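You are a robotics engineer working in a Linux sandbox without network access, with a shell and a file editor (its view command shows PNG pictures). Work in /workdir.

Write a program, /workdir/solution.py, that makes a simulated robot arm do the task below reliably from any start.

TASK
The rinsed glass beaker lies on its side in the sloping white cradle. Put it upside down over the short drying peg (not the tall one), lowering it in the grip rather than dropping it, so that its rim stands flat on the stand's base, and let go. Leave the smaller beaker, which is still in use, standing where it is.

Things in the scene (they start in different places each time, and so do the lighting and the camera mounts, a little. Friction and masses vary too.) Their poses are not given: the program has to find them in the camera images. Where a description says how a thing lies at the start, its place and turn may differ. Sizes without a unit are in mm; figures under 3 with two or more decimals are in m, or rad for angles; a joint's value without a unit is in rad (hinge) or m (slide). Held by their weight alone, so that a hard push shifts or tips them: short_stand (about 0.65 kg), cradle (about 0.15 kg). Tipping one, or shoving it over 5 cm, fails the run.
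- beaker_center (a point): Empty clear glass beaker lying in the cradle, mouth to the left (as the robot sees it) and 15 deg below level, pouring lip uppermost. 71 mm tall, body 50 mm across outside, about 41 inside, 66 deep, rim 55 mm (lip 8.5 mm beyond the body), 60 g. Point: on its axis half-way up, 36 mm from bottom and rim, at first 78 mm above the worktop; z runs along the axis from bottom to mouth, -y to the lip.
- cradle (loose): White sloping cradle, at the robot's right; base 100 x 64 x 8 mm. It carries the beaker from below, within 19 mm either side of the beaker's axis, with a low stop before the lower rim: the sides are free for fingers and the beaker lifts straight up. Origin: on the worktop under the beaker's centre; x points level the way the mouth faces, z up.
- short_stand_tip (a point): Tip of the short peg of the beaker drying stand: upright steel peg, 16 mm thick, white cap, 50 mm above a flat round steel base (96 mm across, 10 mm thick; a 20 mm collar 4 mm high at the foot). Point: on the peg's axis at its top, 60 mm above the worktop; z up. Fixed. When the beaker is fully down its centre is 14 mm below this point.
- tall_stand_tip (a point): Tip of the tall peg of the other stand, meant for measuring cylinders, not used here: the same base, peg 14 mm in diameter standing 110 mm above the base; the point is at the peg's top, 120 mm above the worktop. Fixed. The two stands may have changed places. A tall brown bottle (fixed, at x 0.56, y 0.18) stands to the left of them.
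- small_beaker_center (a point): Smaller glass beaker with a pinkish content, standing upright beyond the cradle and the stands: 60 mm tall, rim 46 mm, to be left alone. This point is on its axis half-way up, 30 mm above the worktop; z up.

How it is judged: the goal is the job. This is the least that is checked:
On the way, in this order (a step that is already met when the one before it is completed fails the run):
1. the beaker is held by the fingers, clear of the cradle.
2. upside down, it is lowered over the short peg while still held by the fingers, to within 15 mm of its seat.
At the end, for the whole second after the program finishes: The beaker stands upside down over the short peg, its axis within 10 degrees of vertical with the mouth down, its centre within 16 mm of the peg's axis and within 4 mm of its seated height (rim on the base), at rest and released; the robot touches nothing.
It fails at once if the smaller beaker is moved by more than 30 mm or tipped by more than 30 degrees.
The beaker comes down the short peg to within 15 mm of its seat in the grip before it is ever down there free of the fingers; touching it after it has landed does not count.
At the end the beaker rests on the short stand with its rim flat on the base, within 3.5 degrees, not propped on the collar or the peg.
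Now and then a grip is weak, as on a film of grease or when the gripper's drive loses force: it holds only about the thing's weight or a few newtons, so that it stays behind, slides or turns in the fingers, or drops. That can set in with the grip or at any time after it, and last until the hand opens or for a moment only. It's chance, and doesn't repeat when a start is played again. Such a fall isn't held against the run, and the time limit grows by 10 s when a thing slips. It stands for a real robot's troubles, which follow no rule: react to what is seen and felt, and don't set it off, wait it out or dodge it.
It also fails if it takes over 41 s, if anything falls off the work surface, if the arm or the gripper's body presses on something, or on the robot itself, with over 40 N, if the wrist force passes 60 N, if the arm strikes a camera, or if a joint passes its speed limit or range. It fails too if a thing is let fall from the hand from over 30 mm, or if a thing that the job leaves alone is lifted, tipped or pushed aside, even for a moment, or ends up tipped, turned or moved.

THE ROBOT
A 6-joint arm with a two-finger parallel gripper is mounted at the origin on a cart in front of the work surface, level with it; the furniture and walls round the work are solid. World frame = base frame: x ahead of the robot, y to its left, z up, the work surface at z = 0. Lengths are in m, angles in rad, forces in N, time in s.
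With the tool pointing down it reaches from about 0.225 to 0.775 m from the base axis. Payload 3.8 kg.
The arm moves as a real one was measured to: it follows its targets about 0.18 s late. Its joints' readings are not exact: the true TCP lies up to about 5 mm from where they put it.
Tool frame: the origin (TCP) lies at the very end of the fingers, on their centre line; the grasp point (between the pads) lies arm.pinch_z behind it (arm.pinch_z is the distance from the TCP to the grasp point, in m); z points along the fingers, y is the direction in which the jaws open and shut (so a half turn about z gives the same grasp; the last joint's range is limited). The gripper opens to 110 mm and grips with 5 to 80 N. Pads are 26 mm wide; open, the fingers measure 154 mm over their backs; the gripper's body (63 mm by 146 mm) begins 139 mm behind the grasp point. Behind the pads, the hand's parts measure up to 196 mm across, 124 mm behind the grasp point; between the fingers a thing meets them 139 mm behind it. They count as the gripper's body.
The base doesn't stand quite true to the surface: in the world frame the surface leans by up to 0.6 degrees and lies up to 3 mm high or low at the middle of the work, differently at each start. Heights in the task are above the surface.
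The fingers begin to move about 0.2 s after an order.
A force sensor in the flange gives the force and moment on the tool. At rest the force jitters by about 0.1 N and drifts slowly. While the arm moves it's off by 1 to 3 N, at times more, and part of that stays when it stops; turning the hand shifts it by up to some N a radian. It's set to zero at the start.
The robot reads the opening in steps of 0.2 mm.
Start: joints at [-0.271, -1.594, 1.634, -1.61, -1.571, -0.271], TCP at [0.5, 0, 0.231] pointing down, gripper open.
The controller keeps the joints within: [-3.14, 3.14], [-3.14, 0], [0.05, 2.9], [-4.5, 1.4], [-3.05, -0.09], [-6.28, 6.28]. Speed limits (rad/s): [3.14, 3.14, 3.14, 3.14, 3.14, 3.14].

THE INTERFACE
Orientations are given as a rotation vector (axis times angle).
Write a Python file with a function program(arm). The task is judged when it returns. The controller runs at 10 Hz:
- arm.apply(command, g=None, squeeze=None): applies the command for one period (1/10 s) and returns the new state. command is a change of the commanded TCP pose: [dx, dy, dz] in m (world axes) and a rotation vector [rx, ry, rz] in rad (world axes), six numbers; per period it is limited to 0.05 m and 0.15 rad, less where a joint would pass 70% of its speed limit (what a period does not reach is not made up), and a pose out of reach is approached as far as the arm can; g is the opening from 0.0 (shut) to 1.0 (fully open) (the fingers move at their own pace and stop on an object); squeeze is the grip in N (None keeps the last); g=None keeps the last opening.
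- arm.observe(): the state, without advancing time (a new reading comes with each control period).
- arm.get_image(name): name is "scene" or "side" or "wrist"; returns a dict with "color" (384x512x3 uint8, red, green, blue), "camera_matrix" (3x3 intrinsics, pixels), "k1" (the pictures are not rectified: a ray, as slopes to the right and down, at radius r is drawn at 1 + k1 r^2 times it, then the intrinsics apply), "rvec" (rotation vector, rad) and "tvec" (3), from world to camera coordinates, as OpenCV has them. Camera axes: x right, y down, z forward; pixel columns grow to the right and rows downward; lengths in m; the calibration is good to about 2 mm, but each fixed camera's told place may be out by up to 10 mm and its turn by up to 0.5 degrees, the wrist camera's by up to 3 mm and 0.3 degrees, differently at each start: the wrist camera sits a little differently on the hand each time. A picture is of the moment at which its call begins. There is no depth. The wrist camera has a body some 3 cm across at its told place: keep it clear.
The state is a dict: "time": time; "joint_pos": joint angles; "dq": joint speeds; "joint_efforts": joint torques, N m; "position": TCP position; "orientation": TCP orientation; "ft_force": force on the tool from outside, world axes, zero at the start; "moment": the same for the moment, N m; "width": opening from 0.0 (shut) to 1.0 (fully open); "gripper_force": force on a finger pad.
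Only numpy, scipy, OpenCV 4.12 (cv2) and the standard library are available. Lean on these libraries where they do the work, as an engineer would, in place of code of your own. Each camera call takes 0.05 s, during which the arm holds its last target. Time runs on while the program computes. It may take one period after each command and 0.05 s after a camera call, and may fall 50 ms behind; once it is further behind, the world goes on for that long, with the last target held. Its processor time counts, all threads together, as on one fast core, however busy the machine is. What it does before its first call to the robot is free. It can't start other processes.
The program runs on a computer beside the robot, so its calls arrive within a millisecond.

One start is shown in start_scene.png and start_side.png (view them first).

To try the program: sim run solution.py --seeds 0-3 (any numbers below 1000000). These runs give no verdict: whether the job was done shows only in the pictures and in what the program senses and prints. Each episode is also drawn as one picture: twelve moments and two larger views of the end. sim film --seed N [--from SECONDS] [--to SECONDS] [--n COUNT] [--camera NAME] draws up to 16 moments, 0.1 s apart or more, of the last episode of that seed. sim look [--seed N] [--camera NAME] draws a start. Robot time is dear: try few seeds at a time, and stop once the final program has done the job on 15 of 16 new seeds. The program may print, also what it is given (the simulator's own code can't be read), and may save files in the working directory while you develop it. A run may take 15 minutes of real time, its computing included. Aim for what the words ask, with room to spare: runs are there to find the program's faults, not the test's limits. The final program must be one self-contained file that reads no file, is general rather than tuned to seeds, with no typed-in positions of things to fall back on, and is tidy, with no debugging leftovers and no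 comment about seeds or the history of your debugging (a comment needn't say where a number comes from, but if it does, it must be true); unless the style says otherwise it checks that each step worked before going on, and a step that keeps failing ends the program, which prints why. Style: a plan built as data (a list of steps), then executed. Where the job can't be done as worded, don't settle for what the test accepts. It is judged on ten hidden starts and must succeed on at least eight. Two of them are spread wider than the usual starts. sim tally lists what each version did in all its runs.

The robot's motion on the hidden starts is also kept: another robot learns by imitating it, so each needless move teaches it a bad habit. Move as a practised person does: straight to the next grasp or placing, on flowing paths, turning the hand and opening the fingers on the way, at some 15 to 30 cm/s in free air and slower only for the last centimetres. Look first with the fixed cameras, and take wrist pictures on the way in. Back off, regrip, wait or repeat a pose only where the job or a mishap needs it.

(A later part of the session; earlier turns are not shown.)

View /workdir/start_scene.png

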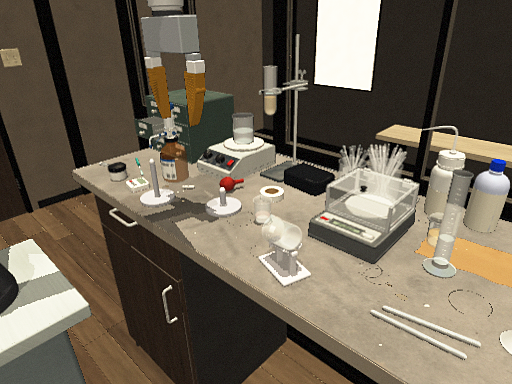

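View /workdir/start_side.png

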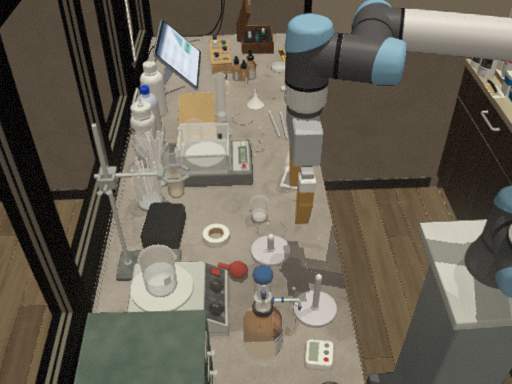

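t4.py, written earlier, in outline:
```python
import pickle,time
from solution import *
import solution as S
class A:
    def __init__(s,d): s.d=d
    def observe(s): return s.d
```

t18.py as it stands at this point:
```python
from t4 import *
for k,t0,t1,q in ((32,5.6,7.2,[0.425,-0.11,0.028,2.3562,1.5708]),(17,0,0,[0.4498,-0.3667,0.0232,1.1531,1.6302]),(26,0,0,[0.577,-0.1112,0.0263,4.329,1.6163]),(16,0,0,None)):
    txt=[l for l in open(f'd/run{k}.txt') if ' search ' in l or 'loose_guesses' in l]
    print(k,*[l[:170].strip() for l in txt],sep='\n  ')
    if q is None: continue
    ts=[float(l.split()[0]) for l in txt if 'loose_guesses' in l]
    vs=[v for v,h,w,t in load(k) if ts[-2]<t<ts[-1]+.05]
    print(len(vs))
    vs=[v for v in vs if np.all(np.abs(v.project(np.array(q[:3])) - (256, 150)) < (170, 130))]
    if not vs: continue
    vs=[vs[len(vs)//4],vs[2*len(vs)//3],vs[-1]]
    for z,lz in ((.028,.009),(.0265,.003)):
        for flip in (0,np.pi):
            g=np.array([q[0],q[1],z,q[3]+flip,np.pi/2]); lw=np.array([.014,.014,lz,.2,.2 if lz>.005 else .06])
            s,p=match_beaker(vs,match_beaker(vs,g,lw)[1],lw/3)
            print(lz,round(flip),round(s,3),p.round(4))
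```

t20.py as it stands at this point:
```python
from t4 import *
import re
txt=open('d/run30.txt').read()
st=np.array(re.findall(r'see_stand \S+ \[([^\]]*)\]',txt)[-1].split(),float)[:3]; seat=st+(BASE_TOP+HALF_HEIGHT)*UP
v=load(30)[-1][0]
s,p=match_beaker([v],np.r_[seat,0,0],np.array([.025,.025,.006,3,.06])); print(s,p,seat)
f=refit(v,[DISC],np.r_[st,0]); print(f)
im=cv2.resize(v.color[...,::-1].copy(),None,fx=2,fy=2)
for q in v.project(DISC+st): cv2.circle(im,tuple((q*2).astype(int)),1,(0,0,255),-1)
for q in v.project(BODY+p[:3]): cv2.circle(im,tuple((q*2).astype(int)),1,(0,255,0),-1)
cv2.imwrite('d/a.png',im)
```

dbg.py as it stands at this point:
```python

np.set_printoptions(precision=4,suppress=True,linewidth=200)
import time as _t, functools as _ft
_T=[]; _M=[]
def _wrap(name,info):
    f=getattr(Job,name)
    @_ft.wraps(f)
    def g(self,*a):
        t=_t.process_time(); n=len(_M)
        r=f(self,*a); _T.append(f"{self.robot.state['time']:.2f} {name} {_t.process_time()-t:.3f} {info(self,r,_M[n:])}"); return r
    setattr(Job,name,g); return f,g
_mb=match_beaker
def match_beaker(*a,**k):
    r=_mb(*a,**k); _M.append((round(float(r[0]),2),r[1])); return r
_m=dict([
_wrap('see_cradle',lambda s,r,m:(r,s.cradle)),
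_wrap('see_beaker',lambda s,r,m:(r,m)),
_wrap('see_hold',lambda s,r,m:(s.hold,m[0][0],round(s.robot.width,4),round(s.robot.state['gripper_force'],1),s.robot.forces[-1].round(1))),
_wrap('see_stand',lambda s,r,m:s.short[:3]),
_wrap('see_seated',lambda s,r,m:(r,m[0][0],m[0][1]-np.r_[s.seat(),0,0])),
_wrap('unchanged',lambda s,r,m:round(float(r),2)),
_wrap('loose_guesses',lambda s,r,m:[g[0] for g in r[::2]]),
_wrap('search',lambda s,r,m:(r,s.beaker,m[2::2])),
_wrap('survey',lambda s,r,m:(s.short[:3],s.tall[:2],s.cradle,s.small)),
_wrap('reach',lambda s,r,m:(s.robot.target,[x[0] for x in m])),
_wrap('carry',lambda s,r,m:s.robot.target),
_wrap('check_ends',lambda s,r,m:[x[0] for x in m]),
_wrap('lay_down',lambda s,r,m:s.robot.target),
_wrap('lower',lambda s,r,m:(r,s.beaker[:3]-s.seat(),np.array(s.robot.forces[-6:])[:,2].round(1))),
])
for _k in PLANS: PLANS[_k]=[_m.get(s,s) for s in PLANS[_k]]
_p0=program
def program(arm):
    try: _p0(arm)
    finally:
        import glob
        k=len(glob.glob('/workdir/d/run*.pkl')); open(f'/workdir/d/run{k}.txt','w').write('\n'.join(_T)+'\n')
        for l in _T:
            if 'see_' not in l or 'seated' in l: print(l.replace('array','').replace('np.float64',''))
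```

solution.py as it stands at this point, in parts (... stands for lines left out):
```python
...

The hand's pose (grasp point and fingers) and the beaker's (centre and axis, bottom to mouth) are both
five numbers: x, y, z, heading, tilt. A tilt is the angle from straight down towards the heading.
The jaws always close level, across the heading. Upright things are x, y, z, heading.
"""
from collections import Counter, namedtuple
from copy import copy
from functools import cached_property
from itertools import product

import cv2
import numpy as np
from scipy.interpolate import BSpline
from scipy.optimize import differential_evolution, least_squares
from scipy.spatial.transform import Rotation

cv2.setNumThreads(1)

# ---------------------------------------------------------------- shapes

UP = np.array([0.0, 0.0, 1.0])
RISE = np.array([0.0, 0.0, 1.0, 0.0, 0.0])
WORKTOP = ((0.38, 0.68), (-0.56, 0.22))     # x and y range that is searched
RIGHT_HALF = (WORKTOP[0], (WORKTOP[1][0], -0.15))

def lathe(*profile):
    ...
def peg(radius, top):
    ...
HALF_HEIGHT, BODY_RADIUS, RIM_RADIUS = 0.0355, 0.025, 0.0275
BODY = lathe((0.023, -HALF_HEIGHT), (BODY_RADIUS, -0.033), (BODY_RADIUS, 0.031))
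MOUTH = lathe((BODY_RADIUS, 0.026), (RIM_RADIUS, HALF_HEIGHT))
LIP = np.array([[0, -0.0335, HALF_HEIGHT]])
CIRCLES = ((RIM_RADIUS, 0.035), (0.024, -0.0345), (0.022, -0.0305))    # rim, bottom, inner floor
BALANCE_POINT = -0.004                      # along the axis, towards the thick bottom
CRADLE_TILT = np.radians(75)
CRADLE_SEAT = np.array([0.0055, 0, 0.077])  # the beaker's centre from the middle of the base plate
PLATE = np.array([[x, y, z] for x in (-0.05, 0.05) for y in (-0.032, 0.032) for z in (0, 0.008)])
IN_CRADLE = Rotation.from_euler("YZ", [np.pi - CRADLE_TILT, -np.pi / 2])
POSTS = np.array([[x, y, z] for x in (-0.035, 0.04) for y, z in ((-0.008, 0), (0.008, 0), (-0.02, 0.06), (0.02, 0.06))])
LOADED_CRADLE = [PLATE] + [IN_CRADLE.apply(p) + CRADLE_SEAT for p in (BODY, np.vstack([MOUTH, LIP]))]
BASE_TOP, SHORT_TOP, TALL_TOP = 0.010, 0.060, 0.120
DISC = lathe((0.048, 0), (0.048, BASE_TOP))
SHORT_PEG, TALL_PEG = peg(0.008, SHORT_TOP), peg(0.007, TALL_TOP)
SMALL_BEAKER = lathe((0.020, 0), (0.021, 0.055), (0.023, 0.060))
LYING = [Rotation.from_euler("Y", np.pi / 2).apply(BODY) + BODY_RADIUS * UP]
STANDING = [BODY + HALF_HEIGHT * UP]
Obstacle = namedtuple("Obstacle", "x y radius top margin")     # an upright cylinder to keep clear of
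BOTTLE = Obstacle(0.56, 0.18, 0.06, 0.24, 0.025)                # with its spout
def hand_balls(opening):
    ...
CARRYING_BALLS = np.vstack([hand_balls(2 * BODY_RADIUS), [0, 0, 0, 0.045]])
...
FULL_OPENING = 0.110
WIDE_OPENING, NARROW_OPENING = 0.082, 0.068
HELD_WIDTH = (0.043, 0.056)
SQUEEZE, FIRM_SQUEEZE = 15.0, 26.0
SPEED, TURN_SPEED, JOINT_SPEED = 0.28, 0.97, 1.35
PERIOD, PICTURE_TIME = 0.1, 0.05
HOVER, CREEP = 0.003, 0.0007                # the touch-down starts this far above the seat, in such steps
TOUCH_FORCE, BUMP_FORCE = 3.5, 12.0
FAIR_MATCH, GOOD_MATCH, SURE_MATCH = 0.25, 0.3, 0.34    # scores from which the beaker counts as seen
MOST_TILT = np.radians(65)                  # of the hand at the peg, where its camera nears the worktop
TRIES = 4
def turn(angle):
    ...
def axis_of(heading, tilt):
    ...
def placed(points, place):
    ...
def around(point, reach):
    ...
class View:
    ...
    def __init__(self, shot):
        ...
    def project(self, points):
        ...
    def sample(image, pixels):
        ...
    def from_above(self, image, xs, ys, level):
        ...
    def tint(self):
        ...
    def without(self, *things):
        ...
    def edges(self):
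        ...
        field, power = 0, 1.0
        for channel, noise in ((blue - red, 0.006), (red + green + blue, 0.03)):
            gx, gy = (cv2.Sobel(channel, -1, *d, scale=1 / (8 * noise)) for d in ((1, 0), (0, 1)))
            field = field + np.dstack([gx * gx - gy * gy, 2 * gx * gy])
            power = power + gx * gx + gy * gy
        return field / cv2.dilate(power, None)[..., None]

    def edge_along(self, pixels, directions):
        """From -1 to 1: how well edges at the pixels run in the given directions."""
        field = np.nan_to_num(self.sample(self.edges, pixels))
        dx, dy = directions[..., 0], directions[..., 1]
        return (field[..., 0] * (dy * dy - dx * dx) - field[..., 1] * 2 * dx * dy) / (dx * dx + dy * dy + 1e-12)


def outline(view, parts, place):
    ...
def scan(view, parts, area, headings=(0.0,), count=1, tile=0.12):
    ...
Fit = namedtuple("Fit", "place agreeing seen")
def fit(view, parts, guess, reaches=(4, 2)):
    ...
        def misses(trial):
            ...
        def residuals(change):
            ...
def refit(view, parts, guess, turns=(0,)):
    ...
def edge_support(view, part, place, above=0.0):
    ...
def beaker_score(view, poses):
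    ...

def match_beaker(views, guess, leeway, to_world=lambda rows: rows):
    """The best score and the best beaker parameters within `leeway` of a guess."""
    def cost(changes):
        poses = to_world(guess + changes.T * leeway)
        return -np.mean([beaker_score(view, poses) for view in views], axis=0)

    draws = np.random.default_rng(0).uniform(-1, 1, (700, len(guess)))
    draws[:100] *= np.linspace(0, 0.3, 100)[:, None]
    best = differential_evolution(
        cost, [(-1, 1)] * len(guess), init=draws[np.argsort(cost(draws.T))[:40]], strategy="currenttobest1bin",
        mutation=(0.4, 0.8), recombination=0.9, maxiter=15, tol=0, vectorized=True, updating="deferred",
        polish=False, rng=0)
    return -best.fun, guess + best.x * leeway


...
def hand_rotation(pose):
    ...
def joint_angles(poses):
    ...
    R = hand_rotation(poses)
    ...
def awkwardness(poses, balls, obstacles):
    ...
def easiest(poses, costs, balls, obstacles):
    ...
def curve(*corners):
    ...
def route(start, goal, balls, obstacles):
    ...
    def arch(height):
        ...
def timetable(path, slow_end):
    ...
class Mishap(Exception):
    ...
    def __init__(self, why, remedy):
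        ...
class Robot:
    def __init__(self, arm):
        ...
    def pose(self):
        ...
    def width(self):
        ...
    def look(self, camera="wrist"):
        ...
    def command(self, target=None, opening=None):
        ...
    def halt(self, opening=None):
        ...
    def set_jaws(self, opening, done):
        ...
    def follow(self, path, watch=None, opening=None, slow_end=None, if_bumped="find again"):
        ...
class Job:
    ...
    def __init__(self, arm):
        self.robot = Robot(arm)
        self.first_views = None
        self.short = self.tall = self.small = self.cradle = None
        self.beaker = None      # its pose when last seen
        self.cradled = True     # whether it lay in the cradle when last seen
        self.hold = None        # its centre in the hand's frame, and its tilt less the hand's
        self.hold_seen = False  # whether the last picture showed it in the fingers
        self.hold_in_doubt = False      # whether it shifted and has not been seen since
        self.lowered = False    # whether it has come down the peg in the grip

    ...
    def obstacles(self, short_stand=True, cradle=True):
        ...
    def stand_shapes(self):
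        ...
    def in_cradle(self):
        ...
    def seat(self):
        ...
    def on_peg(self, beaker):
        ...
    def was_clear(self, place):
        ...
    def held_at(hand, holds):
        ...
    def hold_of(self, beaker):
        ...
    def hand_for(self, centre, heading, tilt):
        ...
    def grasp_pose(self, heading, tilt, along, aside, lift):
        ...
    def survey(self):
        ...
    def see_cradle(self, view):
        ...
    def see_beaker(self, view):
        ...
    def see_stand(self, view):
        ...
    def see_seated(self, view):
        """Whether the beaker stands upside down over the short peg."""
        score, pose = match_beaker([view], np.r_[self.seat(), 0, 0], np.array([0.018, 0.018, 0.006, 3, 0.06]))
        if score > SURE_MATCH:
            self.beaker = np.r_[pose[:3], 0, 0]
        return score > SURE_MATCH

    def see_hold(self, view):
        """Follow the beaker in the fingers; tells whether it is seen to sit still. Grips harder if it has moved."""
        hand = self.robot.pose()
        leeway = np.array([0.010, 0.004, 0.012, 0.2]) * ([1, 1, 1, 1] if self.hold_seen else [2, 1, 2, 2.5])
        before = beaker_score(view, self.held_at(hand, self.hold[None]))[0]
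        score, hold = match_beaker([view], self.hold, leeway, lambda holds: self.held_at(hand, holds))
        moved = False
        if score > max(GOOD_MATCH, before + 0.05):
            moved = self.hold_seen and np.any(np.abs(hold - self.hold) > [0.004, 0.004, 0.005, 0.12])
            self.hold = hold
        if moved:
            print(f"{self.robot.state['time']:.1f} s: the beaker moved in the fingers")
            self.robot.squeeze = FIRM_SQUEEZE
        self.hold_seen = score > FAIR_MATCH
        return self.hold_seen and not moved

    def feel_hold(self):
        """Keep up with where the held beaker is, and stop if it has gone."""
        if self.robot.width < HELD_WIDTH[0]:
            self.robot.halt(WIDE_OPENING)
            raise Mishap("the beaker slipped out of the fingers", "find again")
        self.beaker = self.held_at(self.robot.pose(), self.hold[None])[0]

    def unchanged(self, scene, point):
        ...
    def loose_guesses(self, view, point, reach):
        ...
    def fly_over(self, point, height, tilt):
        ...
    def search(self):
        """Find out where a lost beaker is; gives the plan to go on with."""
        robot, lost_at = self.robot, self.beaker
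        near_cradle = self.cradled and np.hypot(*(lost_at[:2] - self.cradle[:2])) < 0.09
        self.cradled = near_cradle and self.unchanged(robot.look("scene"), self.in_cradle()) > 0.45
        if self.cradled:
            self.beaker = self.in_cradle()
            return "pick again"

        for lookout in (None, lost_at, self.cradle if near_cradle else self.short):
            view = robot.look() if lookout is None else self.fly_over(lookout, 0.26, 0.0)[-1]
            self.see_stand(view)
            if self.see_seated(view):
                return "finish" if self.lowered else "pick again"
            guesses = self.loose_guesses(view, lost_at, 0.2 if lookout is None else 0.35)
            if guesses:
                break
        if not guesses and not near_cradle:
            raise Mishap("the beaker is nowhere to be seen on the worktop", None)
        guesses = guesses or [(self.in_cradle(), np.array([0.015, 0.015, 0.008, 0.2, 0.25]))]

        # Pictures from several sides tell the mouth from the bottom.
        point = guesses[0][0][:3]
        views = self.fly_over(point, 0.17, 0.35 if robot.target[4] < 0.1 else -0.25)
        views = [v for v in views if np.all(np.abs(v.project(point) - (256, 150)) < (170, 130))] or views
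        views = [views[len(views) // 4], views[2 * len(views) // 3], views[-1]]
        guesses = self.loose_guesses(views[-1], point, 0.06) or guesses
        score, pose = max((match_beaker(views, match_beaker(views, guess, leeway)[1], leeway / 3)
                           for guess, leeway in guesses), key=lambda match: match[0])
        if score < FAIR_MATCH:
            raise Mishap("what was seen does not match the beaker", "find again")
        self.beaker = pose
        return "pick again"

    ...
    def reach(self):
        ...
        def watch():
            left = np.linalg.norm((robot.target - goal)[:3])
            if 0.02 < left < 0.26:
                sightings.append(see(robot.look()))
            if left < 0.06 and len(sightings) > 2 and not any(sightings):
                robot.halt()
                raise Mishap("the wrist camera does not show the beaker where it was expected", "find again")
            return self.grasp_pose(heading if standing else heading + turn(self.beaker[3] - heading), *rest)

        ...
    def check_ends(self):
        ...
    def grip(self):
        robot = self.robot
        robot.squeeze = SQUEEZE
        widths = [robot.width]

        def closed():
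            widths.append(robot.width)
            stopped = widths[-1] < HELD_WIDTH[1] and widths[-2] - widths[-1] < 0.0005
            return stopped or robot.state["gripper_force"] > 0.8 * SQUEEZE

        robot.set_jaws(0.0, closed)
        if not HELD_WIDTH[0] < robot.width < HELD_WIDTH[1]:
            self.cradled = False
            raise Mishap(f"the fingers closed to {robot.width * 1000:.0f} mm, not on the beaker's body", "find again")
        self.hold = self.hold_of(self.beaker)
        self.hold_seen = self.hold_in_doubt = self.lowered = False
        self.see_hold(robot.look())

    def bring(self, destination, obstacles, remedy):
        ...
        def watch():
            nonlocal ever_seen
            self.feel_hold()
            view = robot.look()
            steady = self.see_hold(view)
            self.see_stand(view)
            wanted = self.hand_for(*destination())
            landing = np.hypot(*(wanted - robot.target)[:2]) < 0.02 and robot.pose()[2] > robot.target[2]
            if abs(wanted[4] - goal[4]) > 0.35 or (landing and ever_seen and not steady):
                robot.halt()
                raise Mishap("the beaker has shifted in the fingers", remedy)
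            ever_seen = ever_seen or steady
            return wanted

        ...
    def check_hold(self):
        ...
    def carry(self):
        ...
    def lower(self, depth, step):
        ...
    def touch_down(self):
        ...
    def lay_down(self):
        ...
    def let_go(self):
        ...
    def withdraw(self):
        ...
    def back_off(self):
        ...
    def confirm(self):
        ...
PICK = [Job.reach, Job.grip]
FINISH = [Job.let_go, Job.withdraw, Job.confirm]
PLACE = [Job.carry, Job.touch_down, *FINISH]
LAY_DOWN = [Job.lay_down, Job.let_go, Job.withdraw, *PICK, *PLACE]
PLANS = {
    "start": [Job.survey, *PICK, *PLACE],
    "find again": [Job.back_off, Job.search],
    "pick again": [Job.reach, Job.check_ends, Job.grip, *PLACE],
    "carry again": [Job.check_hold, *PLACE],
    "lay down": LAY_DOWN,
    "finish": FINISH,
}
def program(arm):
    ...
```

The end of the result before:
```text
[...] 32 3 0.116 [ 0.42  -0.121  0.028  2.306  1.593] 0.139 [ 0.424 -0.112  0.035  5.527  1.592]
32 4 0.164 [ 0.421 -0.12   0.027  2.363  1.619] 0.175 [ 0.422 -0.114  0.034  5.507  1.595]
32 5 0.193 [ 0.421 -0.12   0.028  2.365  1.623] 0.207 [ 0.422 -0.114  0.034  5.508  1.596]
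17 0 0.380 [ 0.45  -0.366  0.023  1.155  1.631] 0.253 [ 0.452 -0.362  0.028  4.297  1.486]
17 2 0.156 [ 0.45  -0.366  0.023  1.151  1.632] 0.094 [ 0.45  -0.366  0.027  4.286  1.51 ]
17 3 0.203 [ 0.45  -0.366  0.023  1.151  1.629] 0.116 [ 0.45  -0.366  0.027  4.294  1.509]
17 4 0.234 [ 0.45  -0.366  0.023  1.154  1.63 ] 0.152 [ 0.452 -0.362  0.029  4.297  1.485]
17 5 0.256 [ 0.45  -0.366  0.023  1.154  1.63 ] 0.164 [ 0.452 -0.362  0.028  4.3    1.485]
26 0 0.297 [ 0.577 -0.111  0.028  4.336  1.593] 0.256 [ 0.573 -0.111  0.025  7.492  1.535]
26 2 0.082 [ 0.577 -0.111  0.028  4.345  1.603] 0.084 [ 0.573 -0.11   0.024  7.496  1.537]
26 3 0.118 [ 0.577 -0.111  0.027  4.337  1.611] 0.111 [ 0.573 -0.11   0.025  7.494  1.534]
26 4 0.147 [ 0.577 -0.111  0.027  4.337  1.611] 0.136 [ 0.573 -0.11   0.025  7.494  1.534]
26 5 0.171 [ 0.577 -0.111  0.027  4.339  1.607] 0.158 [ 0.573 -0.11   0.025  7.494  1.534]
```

```bash
cd /workdir && python - <<'E'
s=open('solution.py').read()
s=s.replace('''    def edge_along(self, pixels, directions):''','''    def thinned(self):
        """A copy whose edges are thin lines only, without the broad shading that glass shows from close by."""
        other = copy(self)
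        other.edges = 1.4 * (self.edges - cv2.blur(self.edges, (17, 17)))
        return other

    def edge_along(self, pixels, directions):''')
a=s.index("    def see_hold"); b=s.index("    def feel_hold")
s=s[:a]+'''    def see_hold(self, view):
        """Follow the beaker in the fingers; tells whether it is seen to sit still. Grips harder if it has moved."""
        view, to_world = view.thinned(), partial(self.held_at, self.robot.pose())
        leeway = np.array([0.010, 0.004, 0.012, 0.2]) * ([1, 1, 1, 1] if self.hold_seen else [2, 1, 2, 2.5])
        before = beaker_score(view, to_world(self.hold[None]))[0]
        score, hold = match_beaker([view], self.hold, leeway, to_world)
        elsewhere = np.any(np.abs(hold - self.hold) > [0.005, 0.005, 0.009, 0.12])
        moved = elsewhere and score > max(SURE_MATCH, before + 0.1)
        self.hold_seen = moved or (before if elsewhere else score) > FAIR_MATCH
        if moved:
            print(f"{self.robot.state['time']:.1f} s: the beaker moved in the fingers")
            self.hold, self.robot.squeeze = hold, FIRM_SQUEEZE
        elif not elsewhere and score > max(FAIR_MATCH, before + 0.03):
            self.hold = hold
        return self.hold_seen and not moved

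'''+s[b:]
s=s.replace("from functools import cached_property","from functools import cached_property, partial")
s=s.replace("""        self.hold_seen = self.hold_in_doubt = self.lowered = False
""","""        self.hold_seen, self.hold_in_doubt, self.lowered = True, False, False
""")
s=s.replace("draws = np.random.default_rng(0).uniform(-1, 1, (700, len(guess)))","draws = RANDOM.uniform(-1, 1, (700, len(guess)))")
s=s.replace("polish=False, rng=0)","polish=False, rng=RANDOM)")
s=s.replace("cv2.setNumThreads(1)\n","cv2.setNumThreads(1)\nRANDOM = np.random.default_rng(0)\n")
open('solution.py','w').write(s)
E
cat > t27.py <<'E'
from t4 import *
import re,io,contextlib,sys
from multiprocessing import Pool
R={k:U for k,U,_ in pickle.load(open('d/R22.pkl','rb'))}
class Rb:
    state={'time':0}; squeeze=15
    def pose(s): return s.h
def frames(k):
    fr=[]
    for f in load(k):
        if .0455<f[2]<.0495: fr.append(f)
        elif fr: break
    return fr
def track(fr,g):
    j=Job.__new__(Job); j.robot=Rb(); j.hold=g; j.hold_seen=True; o=[]
    for v,h,w,t in fr:
        j.robot.h=h
        with contextlib.redirect_stdout(io.StringIO()) as f: st=j.see_hold(v)
        o.append((st,bool(f.getvalue()),j.hold.copy()))
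    return o
def one(k):
    fr=frames(k); U=R[k]; rng=np.random.default_rng(k); out=[]
    for rep in range(3):
        g=U+rng.uniform(-1,1,4)*[.003,.003,.006,.03]
        o=track(fr,g)
        out.append(''.join('M' if m else '.' if s else '?' for s,m,_ in o)+' %s'%((o[-1][2]-U)*[1e3,1e3,1e3,57]).round(1))
    sl=[]
    for rep in range(6):
        i=rng.integers(0,len(fr)-5); d=rng.uniform(-1,1,4)*[.014,0,.02,.45]
        o=track(fr[i:i+7],U+d)
        sl.append(''.join(('M' if m else '.' if s else '?') if np.all(np.abs(h-U)<[.005,1,.009,.12]) else ('X' if m else '!' if s else '_') for s,m,h in o))
    return k,out,sl
if __name__=='__main__':
    with Pool(4) as p:
        for k,o,sl in p.map(one,[k for k in R if k!=25]): print(k,' | '.join(o),'\n      ',*sl)
E
time python t27.py
```

```text
0 ................... [ 1.3 -0.1  1.1  1.2] | ................... [ 1.2 -0.1  1.   1.3] | ................... [ 1.2 -0.1  1.   1.3] 
       _M..... __M.... ?M..... __M.... ....... __M....
1 ................. [ 0.3  0.1 -0.1  1.3] | ................. [ 0.3  0.1 -0.   1.3] | ................. [ 0.3  0.1 -0.1  1.3] 
       _M..... __M.... __M.... _M..... __M.... __M....
2 .................... [-0.  -0.  -0.1  0.1] | .................... [-0.1  0.  -0.   0. ] | .................... [-0.1  0.  -0.2  0.1] 
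       _M..... __M.... _M..... _M..... _M.... ____M..
3 .......................... [0.3 0.  0.2 0.8] | .......................... [-0.2 -0.  -0.3 -0.1] | .......................... [-0.2 -0.  -0.4 -0.1] 
       __M.... _M..... ___M... __M... __M.... .......
8 ................. [ 0.1 -0.  -0.2 -0.3] | ................. [-0.1 -0.1 -0.1 -0. ] | ................. [ 0.   0.  -0.3 -0.2] 
       M...... ____M.. _M..... ....... __M.... _M.....
9 ......................... [-0.1 -0.  -0.   0. ] | ......................... [-0.  -0.1 -0.1 -0.1] | ......................... [ 0.4 -0.   0.6  0.3] 
       M...... _______ ____M.. _X..... _M..... _M.....
10 ................. [ 0.   0.1 -0.5  0.3] | ................. [ 0.   0.1 -0.5  0.3] | ................. [-0.   0.  -0.6  0.3] 
       _M..... __M.... .M..... M...... M...... __M....
11 .................. [-0.2  0.1 -0.2  0.1] | .................. [-0.2  0.1 -0.1  0.1] | .................. [-0.2  0.1 -0.2  0.1] 
       M...... __M.... ....... ____M.. ______M ____M..
12 ................... [ 0.1 -0.1  0.  -0. ] | ................... [ 0.  -0.1 -0.1 -0.1] | ................... [-0.  -0.1 -0.2 -0.1] 
       M...... _M..... _M..... M..... _M.... _M.....
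13 ................... [ 0.  -0.  -0.4  0.3] | ................... [-0.4 -0.1 -0.9  0.5] | ................... [-0.4  0.  -1.1 -0.4] 
       ....... ___M... __M.... _______ ....... _____M.
14 ........................ [-0.4 -0.1 -1.1  0.2] | ........................ [-0.4 -0.1 -1.   0.2] | ........................ [-0.4 -0.  -0.9  0.2] 
       _______ ....... __M.... _______ ___M... _M.....
15 ................... [-0.9 -0.  -1.7  0.1] | ................... [-0.1  0.  -0.3  0.3] | ................... [-0.9  0.1 -1.6  0.1] 
       _______ ___M... ___M... __M.... M...... __M....
21 .................. [ 0.4  0.2 -0.   1.2] | .................. [0.5 0.2 0.1 1.3] | .................. [ 0.4  0.2 -0.1  1.2] 
       M...... M..... M...... _M..... ____M.. M......
22 ............. [-0.7 -0.1 -1.3  0.6] | ............. [-0.8 -0.2 -1.3  0.6] | ............. [-0.7 -0.1 -1.3  0.6] 
       M...... __M.... _M..... ___M... _M.... __M....
23 ................. [-0.1  0.3  0.1 -0.8] | ................. [-0.   0.3  0.2 -0.8] | ................. [-0.1  0.3  0.1 -0.8] 
       ....... _______ _______ __M.... ______M M......
24 .................. [-0.5  0.1 -0.7 -0.4] | .................. [-0.5  0.  -0.8 -0.3] | .................. [-0.4  0.  -0.7 -0.3] 
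       _____M. __M... _______ M...... .?M.... _M.....
26 .......... [ 0.  -0.  -0.2 -0.1] | .......... [-0.2  0.1 -0.7 -0.6] | .......... [-0.2  0.1 -0.7 -0.6] 
       M...... _M.... ____M.. M..... ___M... ____M..
27 .................. [-0.3 -0.  -1.  -0.1] | .................. [-0.3 -0.1 -0.6 -0. ] | .................. [-0.3 -0.  -1.1  0. ] 
       __M.... M...... _M.... _M..... ____M. M......
30 ............. [-0.1  0.  -0.4 -0.1] | ............. [-0.1  0.  -0.3 -0.1] | ............. [-0.1  0.  -0.3 -0.1] 
       M...... ___M.. __M.... __M.... M...... _M.....
32 ........ [-0.1 -0.1 -0.1 -0.2] | ........ [-0.1 -0.2 -0.2 -0.2] | ........ [-0.1 -0.1 -0.2 -0.2] 
       _____M. M...... _______ ___M.. _____M. M......
33 ............. [-0.1  0.1 -0.5  0.6] | ............. [-0.1  0.1 -0.4  0.7] | ............. [-0.1  0.1 -0.2  0.6] 
       _M..... __M.... ____M.. ______M M...... M......
34 ......................... [-0.1  0.  -0.1  0.3] | ......................... [-0.1  0.  -0.2  0.3] | ......................... [-0.1  0.  -0.2  0.3] 
       ___M... __M.... M...... _M..... _!_M... .......
35 .................... [-0.2  0.  -1.2 -0.5] | .................... [-0.2  0.  -1.2 -0.6] | ??.................. [-0.2  0.  -1.1 -0.5] 
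       _____M. _M.... ___M... ______M ____M.. !__M...

real	0m16.588s
user	1m1.288s
sys	0m1.371s
```

```bash
cd /workdir && cat > t28.py <<'E'
from t27 import *
for k in (17,19,26,32,33,20):
    try: txt=open(f'd/run{k}.txt').read()
    except: continue
    H=[(float(a),np.array(b.split(','),float)) for a,b in re.findall(r'(\S+) see_hold \S+ \(array\(\[([^\]]*)\]',txt)]
    starts=[H[i] for i in range(len(H)) if i==0 or H[i][0]-H[i-1][0]>1.5]
    F=load(k)
    for t0,g in starts:
        fr=[]
        for f in F:
            if f[3]>=t0-.1:
                if .045<f[2]<.0495: fr.append(f)
                elif fr: break
        if not fr: continue
        o=track(fr,g); sc=[beaker_score(f[0].thinned(),held(f[1],x[2][None]))[0] for f,x in zip(fr,o)]
        print(k,t0,g,''.join('M' if m else '.' if s else '?' for s,m,_ in o),o[-1][2],np.round(sc[::3],2))
E
python t28.py
for k in 8 9 10 11 12 13 14 15 34 35; do python - <<E
import re,numpy as np
t=open('d/run$k.txt').read()
a=np.array([x.split() for x in re.findall(r'see_stand \S+ \[([^\]]*)\]',t)],float)
print($k,(np.abs(np.diff(a,axis=0)).max(0)*1e3).round(1),(np.ptp(a,axis=0)*1e3).round(1),re.findall(r'lower.*',t)[-1:] )
E
done
```

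```text
17 3.84 [-0.0015 -0.0009  0.0062  0.638 ] ..... [-0.0015 -0.0009  0.0062  0.638 ] [0.32 0.3 ]
17 14.52 [ 0.0018 -0.0007  0.0066  0.7978] .................... [ 0.0016 -0.0007  0.0084  0.7115] [0.31 0.34 0.33 0.35 0.36 0.37 0.35]
19 3.7 [-0.0021  0.0007  0.0037  0.638 ] ........... [-0.0023  0.0008  0.0064  0.6155] [0.37 0.3  0.44 0.41]
19 10.19 [-0.0021  0.0011  0.0009  2.286 ] .................... [-0.0017  0.0003 -0.0031  2.2171] [0.35 0.44 0.39 0.37 0.32 0.33 0.39]
19 18.44 [ 0.0006 -0.      0.0063  0.8284] .................... [0.0009 0.0007 0.0088 0.774 ] [0.32 0.36 0.36 0.4  0.4  0.39 0.32]
26 3.47 [-0.002   0.0007  0.0075  0.6209] .......... [-0.003   0.0009  0.0062  0.5905] [0.37 0.31 0.44 0.5 ]
26 13.29 [0.0065 0.0009 0.0046 1.2103] .................... [0.0057 0.0009 0.001  1.2546] [0.4  0.4  0.3  0.35 0.29 0.34 0.39]
32 3.52 [-0.0022 -0.0027  0.0077  0.6245] ........ [-0.0034 -0.0027  0.0055  0.6056] [0.37 0.37 0.51]
32 12.31 [ 0.0006 -0.0011  0.0098  1.0874] .....................??????? [ 0.0029 -0.0026  0.0271  1.0994] [0.41 0.36 0.42 0.33 0.31 0.39 0.39 0.11 0.06 0.09]
33 3.64 [-0.0025 -0.0003  0.0051  0.621 ] ............. [-0.0035 -0.0001  0.0057  0.5991] [0.38 0.41 0.53 0.4  0.41]
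33 8.94 [-0.0009 -0.0002  0.0031  0.6127] ........... [-0.0013 -0.0002  0.0026  0.623 ] [0.41 0.36 0.36 0.37]
20 3.55 [-0.0025 -0.0001  0.008   0.5933] ................ [-0.0017 -0.0001  0.0082  0.625 ] [0.38 0.41 0.43 0.41 0.41 0.41]
20 9.55 [-0.0026 -0.      0.013   0.746 ] . [-0.0026 -0.      0.013   0.746 ] [0.39]
8 [1.8 2.3 0.4] [3.1 5.4 1.2] []
9 [1.5 0.3 0.4] [2.6 1.7 2.4] []
10 [0.2 0.7 0.7] [0.5 2.  1.8] []
11 [0.8 2.2 0.8] [2.4 3.1 3.2] []
12 [0.3 0.4 0.4] [1.  0.6 1.4] []
13 [0.2 0.5 0.8] [1.4 2.  4.5] []
14 [1.1 0.8 0.5] [4.1 1.5 1.6] []
15 [1.3 2.4 0.7] [2.5 4.5 2.3] []
34 [0. 0. 0.] [0. 0. 0.] []
35 [0.7 1.8 0.3] [2.2 5.  0.9] ['lower 0.012 (np.True_, array([ 0.0002, -0.0001,  0.001 ]), array([-2.1, -2.3, -1.5,  0.6,  3.1,  6.8]))']
```

```bash
cd /workdir && cat > t29.py <<'E'
from t4 import *
import re,time
for k in (34,35,8,11,15,9,14,13):
    txt=open(f'd/run{k}.txt').read()
    s0=np.array(re.search(r'survey \S+ \(array\(\[([^\]]*)\]',txt).group(1).split(','),float)
    sN=np.array(re.findall(r'see_stand \S+ \[([^\]]*)\]',txt)[-1].split(),float)[:3]
    print(k,'survey',s0,'err',((s0-sN)*1e3).round(1))
    o=[]
    for v,h,w,t in load(k)[:34]:
        v.tint; t0=time.process_time(); f=refit(v,[DISC],np.r_[s0,0]); dt=time.process_time()-t0
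        ok=f.agreeing>.85 and f.seen>.6
        e=((f.place[:3]-sN)*1e3).round().astype(int)
        o.append(f'{t:.1f}:'+(f'({e[0]},{e[1]},{e[2]})' if ok else f'a{f.agreeing:.2f}s{f.seen:.2f}')+(f'[{dt*1e3:.0f}ms]' if dt>.02 else ''))
    print('   ',*o)
E
python t29.py
```

```text
34 survey [ 0.4905 -0.2406 -0.0011] err [0. 0. 0.]
    0.1:(0,0,0) 1.3:a1.00s0.58 1.5:(-1,0,0) 1.6:(-2,1,1) 1.8:(-2,1,2) 1.9:(-2,0,3) 2.1:(-2,0,2) 2.2:(-3,0,1) 2.4:(-3,1,1) 2.5:(-3,1,0) 2.7:a0.85s1.00 3.5:a0.78s1.00 3.7:a0.78s1.00 3.8:a0.80s1.00 4.0:a0.81s1.00 4.1:a0.79s1.00 4.3:a0.77s1.00 4.4:a0.77s1.00 4.6:a0.81s1.00 4.8:a0.82s1.00 5.0:a0.81s1.00 5.1:a0.79s1.00 5.3:a0.76s0.97 5.4:a0.78s0.88 5.6:a0.45s0.80 5.7:a0.40s0.77[21ms] 5.9:a0.41s0.79[22ms] 6.0:a0.42s0.79[23ms] 6.2:a0.42s0.78 6.3:a0.42s0.79 6.5:a0.48s0.79 6.6:a0.62s0.77 6.8:a0.68s0.75 6.9:a0.66s0.73
35 survey [0.4473 0.0576 0.0014] err [-1.5 -4.6 -0.1]
    0.1:(-1,-5,1) 1.2:(-2,-5,0) 1.4:(-2,-4,0) 1.5:(-2,-4,0) 1.7:(-2,-4,0) 1.8:(-2,-3,0) 2.0:(-2,-3,0) 2.1:(-2,-2,-1) 2.3:(-2,-3,-1) 2.4:(-2,-2,-1) 2.6:a1.00s0.59 3.3:a1.00s0.33 3.5:a1.00s0.33 3.6:a1.00s0.37 3.8:a1.00s0.49 3.9:a1.00s0.60 4.1:a1.00s0.59 4.2:a1.00s0.51 4.4:a1.00s0.45 4.5:a1.00s0.44 4.7:a1.00s0.48 4.8:a1.00s0.56 5.0:(-1,0,0) 5.1:(-1,0,1) 5.3:(-1,0,1) 5.4:(-1,1,1) 5.6:(-1,1,0) 5.7:(0,0,0) 5.9:(0,0,0) 6.0:(0,0,0) 6.2:(0,0,0) 7.8:(0,0,0)
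Traceback (most recent call last):
  File "/workdir/t29.py", line 7, in <module>
    print(k,'survey',s0,'err',((s0-sN)*1e3).round(1))
                                ~~^~~
ValueError: operands could not be broadcast together with shapes (4,) (3,)
```

```bash
cd /workdir && python - <<'E'
s=open('solution.py').read()
s=s.replace("""                sightings.append(see(robot.look()))
""","""                view = robot.look()
                sightings.append(see(view))
                self.see_stand(view)
""")
s=s.replace("self.hold_seen = False  # whether the last picture showed it in the fingers","self.hold_seen = False  # whether it was so when last seen or gripped")
open('solution.py','w').write(s)
E
sed -i "s/_wrap('see_hold',lambda s,r,m:(s.hold,/_wrap('see_hold',lambda s,r,m:(s.hold,r,/" dbg.py
cat solution.py dbg.py rec.py > dev.py; sim run dev.py --seeds 107 | cut -c1-170; grep -E "see_" d/run36.txt | cut -c1-130
```

```text
seed 107: ran (9.19 s, 0.24 s of it while the program computed)
  peaks (forces smoothed over 0.04 s; joint_speed as a share of its limit): {'wrist_N': 5.7, 'joint_speed': 0.48}
  printed:
    the beaker stands upside down over the short peg
    0.10 survey 0.332 (([ 0.4905, -0.2406, -0.0011]), ([ 0.4672, -0.0891]), ([ 0.4644, -0.3648, -0.0011,  1.3053]), ([ 0.6195, -0.2634, -0.0001,  0.0003]))
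    3.19 reach 0.504 (([ 0.4587, -0.3684,  0.0798,  1.3165,  0.6981]), [])
    6.14 carry 1.032 [ 0.4868 -0.2398  0.0538  1.3165 -0.6101]
    6.94 lower 0.010 (np.True_, ([ 0.    , -0.0001, -0.0006]), ([-1.5, -1.9, -1.6, -0.4,  2.8,  5.8]))
    7.84 see_seated 0.028 (np.True_, 0.46, ([-0.0002,  0.001 ,  0.0008, -2.895 ,  0.0232]))
    log 36
seed 107 drawn, picture: /workdir/pics/film_58_107.png
1 run
1.39 see_cradle 0.020 (False, array([ 0.4644, -0.3648, -0.0011,  1.3053]))
1.39 see_stand 0.012 [ 0.4905 -0.2406 -0.0011]
1.54 see_cradle 0.028 (False, array([ 0.4644, -0.3648, -0.0011,  1.3053]))
1.54 see_stand 0.016 [ 0.4897 -0.2404 -0.0011]
1.69 see_cradle 0.036 (False, array([ 0.4644, -0.3648, -0.0011,  1.3053]))
1.69 see_stand 0.016 [ 0.4893 -0.2402 -0.0005]
1.84 see_cradle 0.024 (True, array([ 0.46  , -0.3706,  0.0005,  1.3069]))
1.84 see_stand 0.020 [ 0.4891 -0.2401  0.0006]
1.99 see_cradle 0.032 (True, array([ 0.4596, -0.3703,  0.0014,  1.307 ]))
1.99 see_stand 0.008 [ 0.4888 -0.2402  0.0012]
2.14 see_cradle 0.028 (True, array([ 0.4594, -0.3695,  0.0015,  1.3066]))
2.14 see_stand 0.008 [ 0.4884 -0.2405  0.0017]
2.29 see_cradle 0.016 (True, array([ 0.4593, -0.3696,  0.0022,  1.3082]))
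2.29 see_stand 0.008 [ 0.488  -0.2406  0.0018]
2.44 see_cradle 0.016 (True, array([ 0.4588, -0.3699,  0.0029,  1.3104]))
2.44 see_stand 0.012 [ 0.4878 -0.2405  0.0015]
2.59 see_cradle 0.024 (True, array([ 0.4585, -0.37  ,  0.0021,  1.316 ]))
2.59 see_stand 0.012 [ 0.4876 -0.2404  0.0012]
2.74 see_cradle 0.032 (True, array([ 0.4583, -0.37  ,  0.0017,  1.3165]))
2.74 see_stand 0.016 [ 0.4876 -0.2404  0.0012]
3.59 see_hold 0.032 (array([-0.0014, -0.0005,  0.0046,  0.6461]), True, 0.33, 0.0478, 15.0, array([1.4, 1.8, 1.4]))
3.74 see_hold 0.048 (array([-0.0014, -0.0005,  0.0046,  0.6461]), True, 0.29, 0.0478, 15.0, array([ 1.2,  2.1, -0.2]))
3.74 see_stand 0.020 [ 0.4876 -0.2404  0.0012]
3.89 see_hold 0.044 (array([-0.0031, -0.0007,  0.0051,  0.5307]), True, 0.33, 0.0478, 15.0, array([ 0.9,  2.3, -1.9]))
3.89 see_stand 0.028 [ 0.4876 -0.2404  0.0012]
4.04 see_hold 0.052 (array([-0.0031, -0.0007,  0.0051,  0.5307]), True, 0.29, 0.0478, 15.0, array([ 0.5,  0.7, -2.8]))
4.04 see_stand 0.020 [ 0.4876 -0.2404  0.0012]
4.19 see_hold 0.047 (array([-0.0031, -0.0007,  0.0051,  0.5307]), True, 0.3, 0.0478, 15.0, array([-0. ,  0.1, -1.1]))
4.19 see_stand 0.024 [ 0.4876 -0.2404  0.0012]
4.34 see_hold 0.043 (array([-0.0031, -0.0007,  0.0051,  0.5307]), True, 0.31, 0.0478, 15.0, array([-0. ,  1.1, -0.2]))
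4.34 see_stand 0.016 [ 0.4876 -0.2404  0.0012]
4.49 see_hold 0.040 (array([-0.0031, -0.0007,  0.0051,  0.5307]), True, 0.33, 0.0478, 15.0, array([0.2, 1.2, 0.2]))
4.49 see_stand 0.016 [ 0.4876 -0.2404  0.0012]
4.64 see_hold 0.032 (array([-0.0031, -0.0007,  0.0051,  0.5307]), True, 0.34, 0.0478, 15.0, array([ 1.8, -0.6, -0.7]))
4.64 see_stand 0.012 [ 0.4875 -0.2406  0.0014]
4.79 see_hold 0.028 (array([-0.002 , -0.0006,  0.0073,  0.608 ]), True, 0.37, 0.0478, 15.0, array([ 0.9,  0.5, -0.1]))
4.79 see_stand 0.008 [ 0.4875 -0.2405  0.0015]
4.94 see_hold 0.032 (array([-0.002 , -0.0006,  0.0073,  0.608 ]), True, 0.36, 0.0478, 15.0, array([1. , 0.9, 0.1]))
4.94 see_stand 0.008 [ 0.4876 -0.2403  0.0015]
5.09 see_hold 0.046 (array([-0.002 , -0.0006,  0.0073,  0.608 ]), True, 0.43, 0.0478, 15.0, array([0.9, 1.6, 0.3]))
5.09 see_stand 0.008 [ 0.4877 -0.2401  0.0014]
5.24 see_hold 0.052 (array([-0.002 , -0.0006,  0.0073,  0.608 ]), True, 0.41, 0.0478, 15.0, array([0.6, 2.2, 0.8]))
5.24 see_stand 0.024 [ 0.4876 -0.2401  0.0011]
5.39 see_hold 0.032 (array([-0.002 , -0.0006,  0.0073,  0.608 ]), True, 0.4, 0.0478, 15.0, array([2.2, 2.3, 2. ]))
5.39 see_stand 0.012 [ 0.4875 -0.2403  0.0004]
5.54 see_hold 0.048 (array([-0.002 , -0.0006,  0.0073,  0.608 ]), True, 0.43, 0.0478, 15.0, array([ 1.3,  3.8, -1.3]))
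5.54 see_stand 0.016 [ 0.4874 -0.2406 -0.0001]
5.69 see_hold 0.032 (array([-0.002 , -0.0006,  0.0073,  0.608 ]), True, 0.53, 0.0478, 15.0, array([ 1.4,  2.4, -1.2]))
5.69 see_stand 0.008 [ 0.4873 -0.241  -0.0006]
5.84 see_hold 0.052 (array([-0.0026, -0.0008,  0.0063,  0.6101]), True, 0.42, 0.0478, 15.0, array([ 0.8,  2.4, -1.7]))
5.84 see_stand 0.016 [ 0.4872 -0.2413 -0.001 ]
5.99 see_hold 0.032 (array([-0.0026, -0.0008,  0.0063,  0.6101]), True, 0.4, 0.0478, 15.0, array([ 1.8,  3.1, -0.6]))
5.99 see_stand 0.008 [ 0.4872 -0.2415 -0.0013]
7.84 see_seated 0.028 (np.True_, 0.46, array([-0.0002,  0.001 ,  0.0008, -2.895 ,  0.0232]))
```

```bash
cd /workdir && cp solution.py v5.py && awk 'length>120' solution.py; sim run solution.py --seeds 112-115 | grep -v "printed:"; sim run solution.py --seeds 116-119 | grep -v "printed:"
```

```text
seed 112: ran (9.4 s, 0.15 s of it while the program computed)
  peaks (forces smoothed over 0.04 s; joint_speed as a share of its limit): {'wrist_N': 9.01, 'joint_speed': 0.46}
    the beaker stands upside down over the short peg
seed 113: ran (9.45 s, 0.2 s of it while the program computed)
  peaks (forces smoothed over 0.04 s; joint_speed as a share of its limit): {'wrist_N': 9.28, 'joint_speed': 0.46}
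    the beaker stands upside down over the short peg
seed 114: ran (9.52 s, 0.12 s of it while the program computed)
  peaks (forces smoothed over 0.04 s; joint_speed as a share of its limit): {'wrist_N': 11.78, 'joint_speed': 0.46}
    the beaker stands upside down over the short peg
seed 115: ran (9.12 s, 0.17 s of it while the program computed)
  peaks (forces smoothed over 0.04 s; joint_speed as a share of its limit): {'wrist_N': 5.53, 'joint_speed': 0.47}
    the beaker stands upside down over the short peg
seed 112 drawn, picture: /workdir/pics/film_62_112.png
seed 113 drawn, picture: /workdir/pics/film_62_113.png
seed 114 drawn, picture: /workdir/pics/film_62_114.png
seed 115 drawn, picture: /workdir/pics/film_62_115.png
4 run
seed 116: ran (9.11 s, 0.16 s of it while the program computed)
  peaks (forces smoothed over 0.04 s; joint_speed as a share of its limit): {'wrist_N': 9.72, 'joint_speed': 0.46}
    the beaker stands upside down over the short peg
seed 117: ran (9.12 s, 0.17 s of it while the program computed)
  peaks (forces smoothed over 0.04 s; joint_speed as a share of its limit): {'wrist_N': 5.7, 'joint_speed': 0.46}
    the beaker stands upside down over the short peg
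seed 118: ran (9.39 s, 0.09 s of it while the program computed)
  peaks (forces smoothed over 0.04 s; joint_speed as a share of its limit): {'wrist_N': 10.17, 'joint_speed': 0.42}
    the beaker stands upside down over the short peg
seed 119: ran (9.56 s, 0.11 s of it while the program computed)
  peaks (forces smoothed over 0.04 s; joint_speed as a share of its limit): {'wrist_N': 7.5, 'joint_speed': 0.48}
    the beaker stands upside down over the short peg
seed 116 drawn, picture: /workdir/pics/film_66_116.png
seed 117 drawn, picture: /workdir/pics/film_66_117.png
seed 118 drawn, picture: /workdir/pics/film_66_118.png
seed 119 drawn, picture: /workdir/pics/film_66_119.png
4 run
```

```bash
cd /workdir && sim run solution.py --seeds 120-123 | grep -v "printed:"; sim run solution.py --seeds 124-127 | grep -v "printed:"; python - <<'E'
import cv2,glob,numpy as np
T=[]
for s in range(112,128):
    im=cv2.imread(glob.glob(f'/workdir/pics/film_*_{s}.png')[0])[675:,:600][20:320,150:450].copy()
    cv2.putText(im,str(s),(5,20),0,.7,(0,255,255),2); T.append(im)
cv2.imwrite('/workdir/d/a.png',np.vstack([np.hstack(T[i:i+4]) for i in range(0,16,4)]))
E
sim tally | tail -6
```

View /workdir/d/a.png

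```text
seed 120: ran (8.82 s, 0.17 s of it while the program computed)
  peaks (forces smoothed over 0.04 s; joint_speed as a share of its limit): {'wrist_N': 4.55, 'joint_speed': 0.47}
    the beaker stands upside down over the short peg
seed 121: ran (10.54 s, 0.24 s of it while the program computed)
  peaks (forces smoothed over 0.04 s; joint_speed as a share of its limit): {'wrist_N': 3.25, 'joint_speed': 0.48}
    the beaker stands upside down over the short peg
seed 122: ran (9.26 s, 0.11 s of it while the program computed)
  peaks (forces smoothed over 0.04 s; joint_speed as a share of its limit): {'wrist_N': 10.36, 'joint_speed': 0.48}
    the beaker stands upside down over the short peg
seed 123: ran (8.94 s, 0.14 s of it while the program computed)
  peaks (forces smoothed over 0.04 s; joint_speed as a share of its limit): {'wrist_N': 8.24, 'joint_speed': 0.47}
    the beaker stands upside down over the short peg
seed 120 drawn, picture: /workdir/pics/film_70_120.png
seed 121 drawn, picture: /workdir/pics/film_70_121.png
seed 122 drawn, picture: /workdir/pics/film_70_122.png
seed 123 drawn, picture: /workdir/pics/film_70_123.png
4 run
seed 124: ran (9.11 s, 0.31 s of it while the program computed)
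  peaks (forces smoothed over 0.04 s; joint_speed as a share of its limit): {'wrist_N': 5.57, 'joint_speed': 0.48}
    the beaker stands upside down over the short peg
seed 125: ran (9.76 s, 0.26 s of it while the program computed)
  peaks (forces smoothed over 0.04 s; joint_speed as a share of its limit): {'wrist_N': 9.94, 'joint_speed': 0.48}
    the beaker stands upside down over the short peg
seed 126: ran (10.61 s, 0.31 s of it while the program computed)
  peaks (forces smoothed over 0.04 s; joint_speed as a share of its limit): {'wrist_N': 3.68, 'joint_speed': 0.47}
    the beaker stands upside down over the short peg
seed 127: ran (9.0 s, 0.25 s of it while the program computed)
  peaks (forces smoothed over 0.04 s; joint_speed as a share of its limit): {'wrist_N': 9.12, 'joint_speed': 0.47}
    the beaker stands upside down over the short peg
seed 124 drawn, picture: /workdir/pics/film_74_124.png
seed 125 drawn, picture: /workdir/pics/film_74_125.png
seed 126 drawn, picture: /workdir/pics/film_74_126.png
seed 127 drawn, picture: /workdir/pics/film_74_127.png
4 run
version 27, dev.py: 1 runs, on seeds 31; peak wrist force 27 N, highest fall 104 mm, largest shift of a thing to be left alone 9 mm
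version 28, dev.py: 1 runs, on seeds 29; peak wrist force 39 N, highest fall 62 mm, largest shift of a thing to be left alone 0 mm
version 29, solution.py: 12 runs, on seeds 100-111; peak wrist force 12 N, highest fall 10 mm, largest shift of a thing to be left alone 3 mm
version 30, dev.py: 2 runs, on seeds 105,107; peak wrist force 7 N, highest fall 0 mm, largest shift of a thing to be left alone 2 mm
version 31, dev.py: 1 runs, on seeds 107; peak wrist force 6 N, highest fall 0 mm, largest shift of a thing to be left alone 1 mm
version 32, solution.py as it stands: 16 runs, on seeds 112-127; peak wrist force 12 N, highest fall 0 mm, largest shift of a thing to be left alone 3 mm
```

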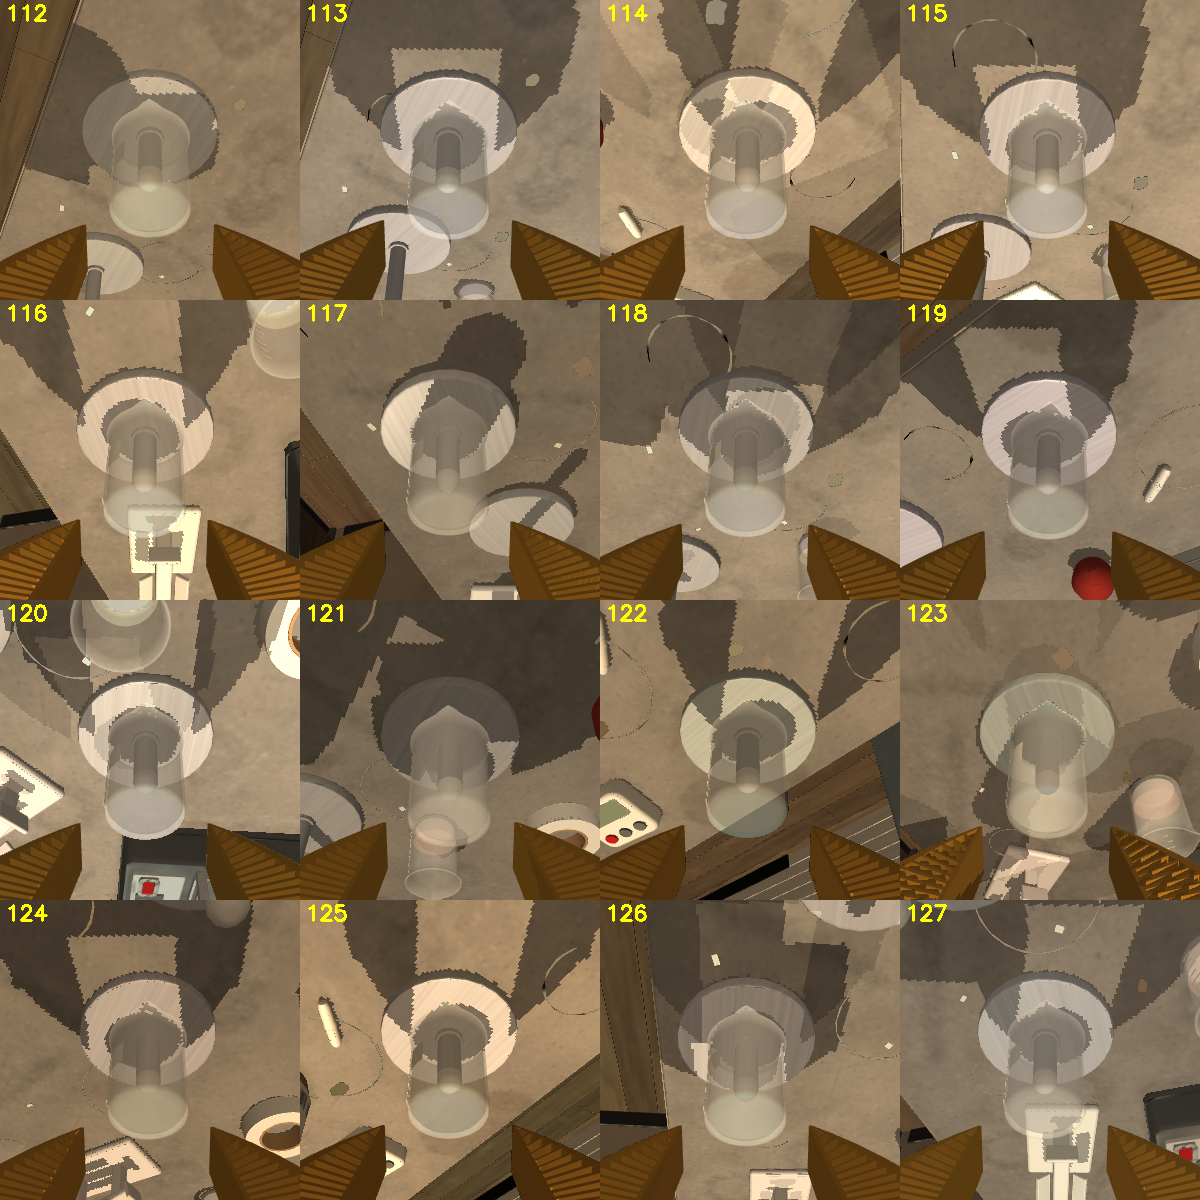

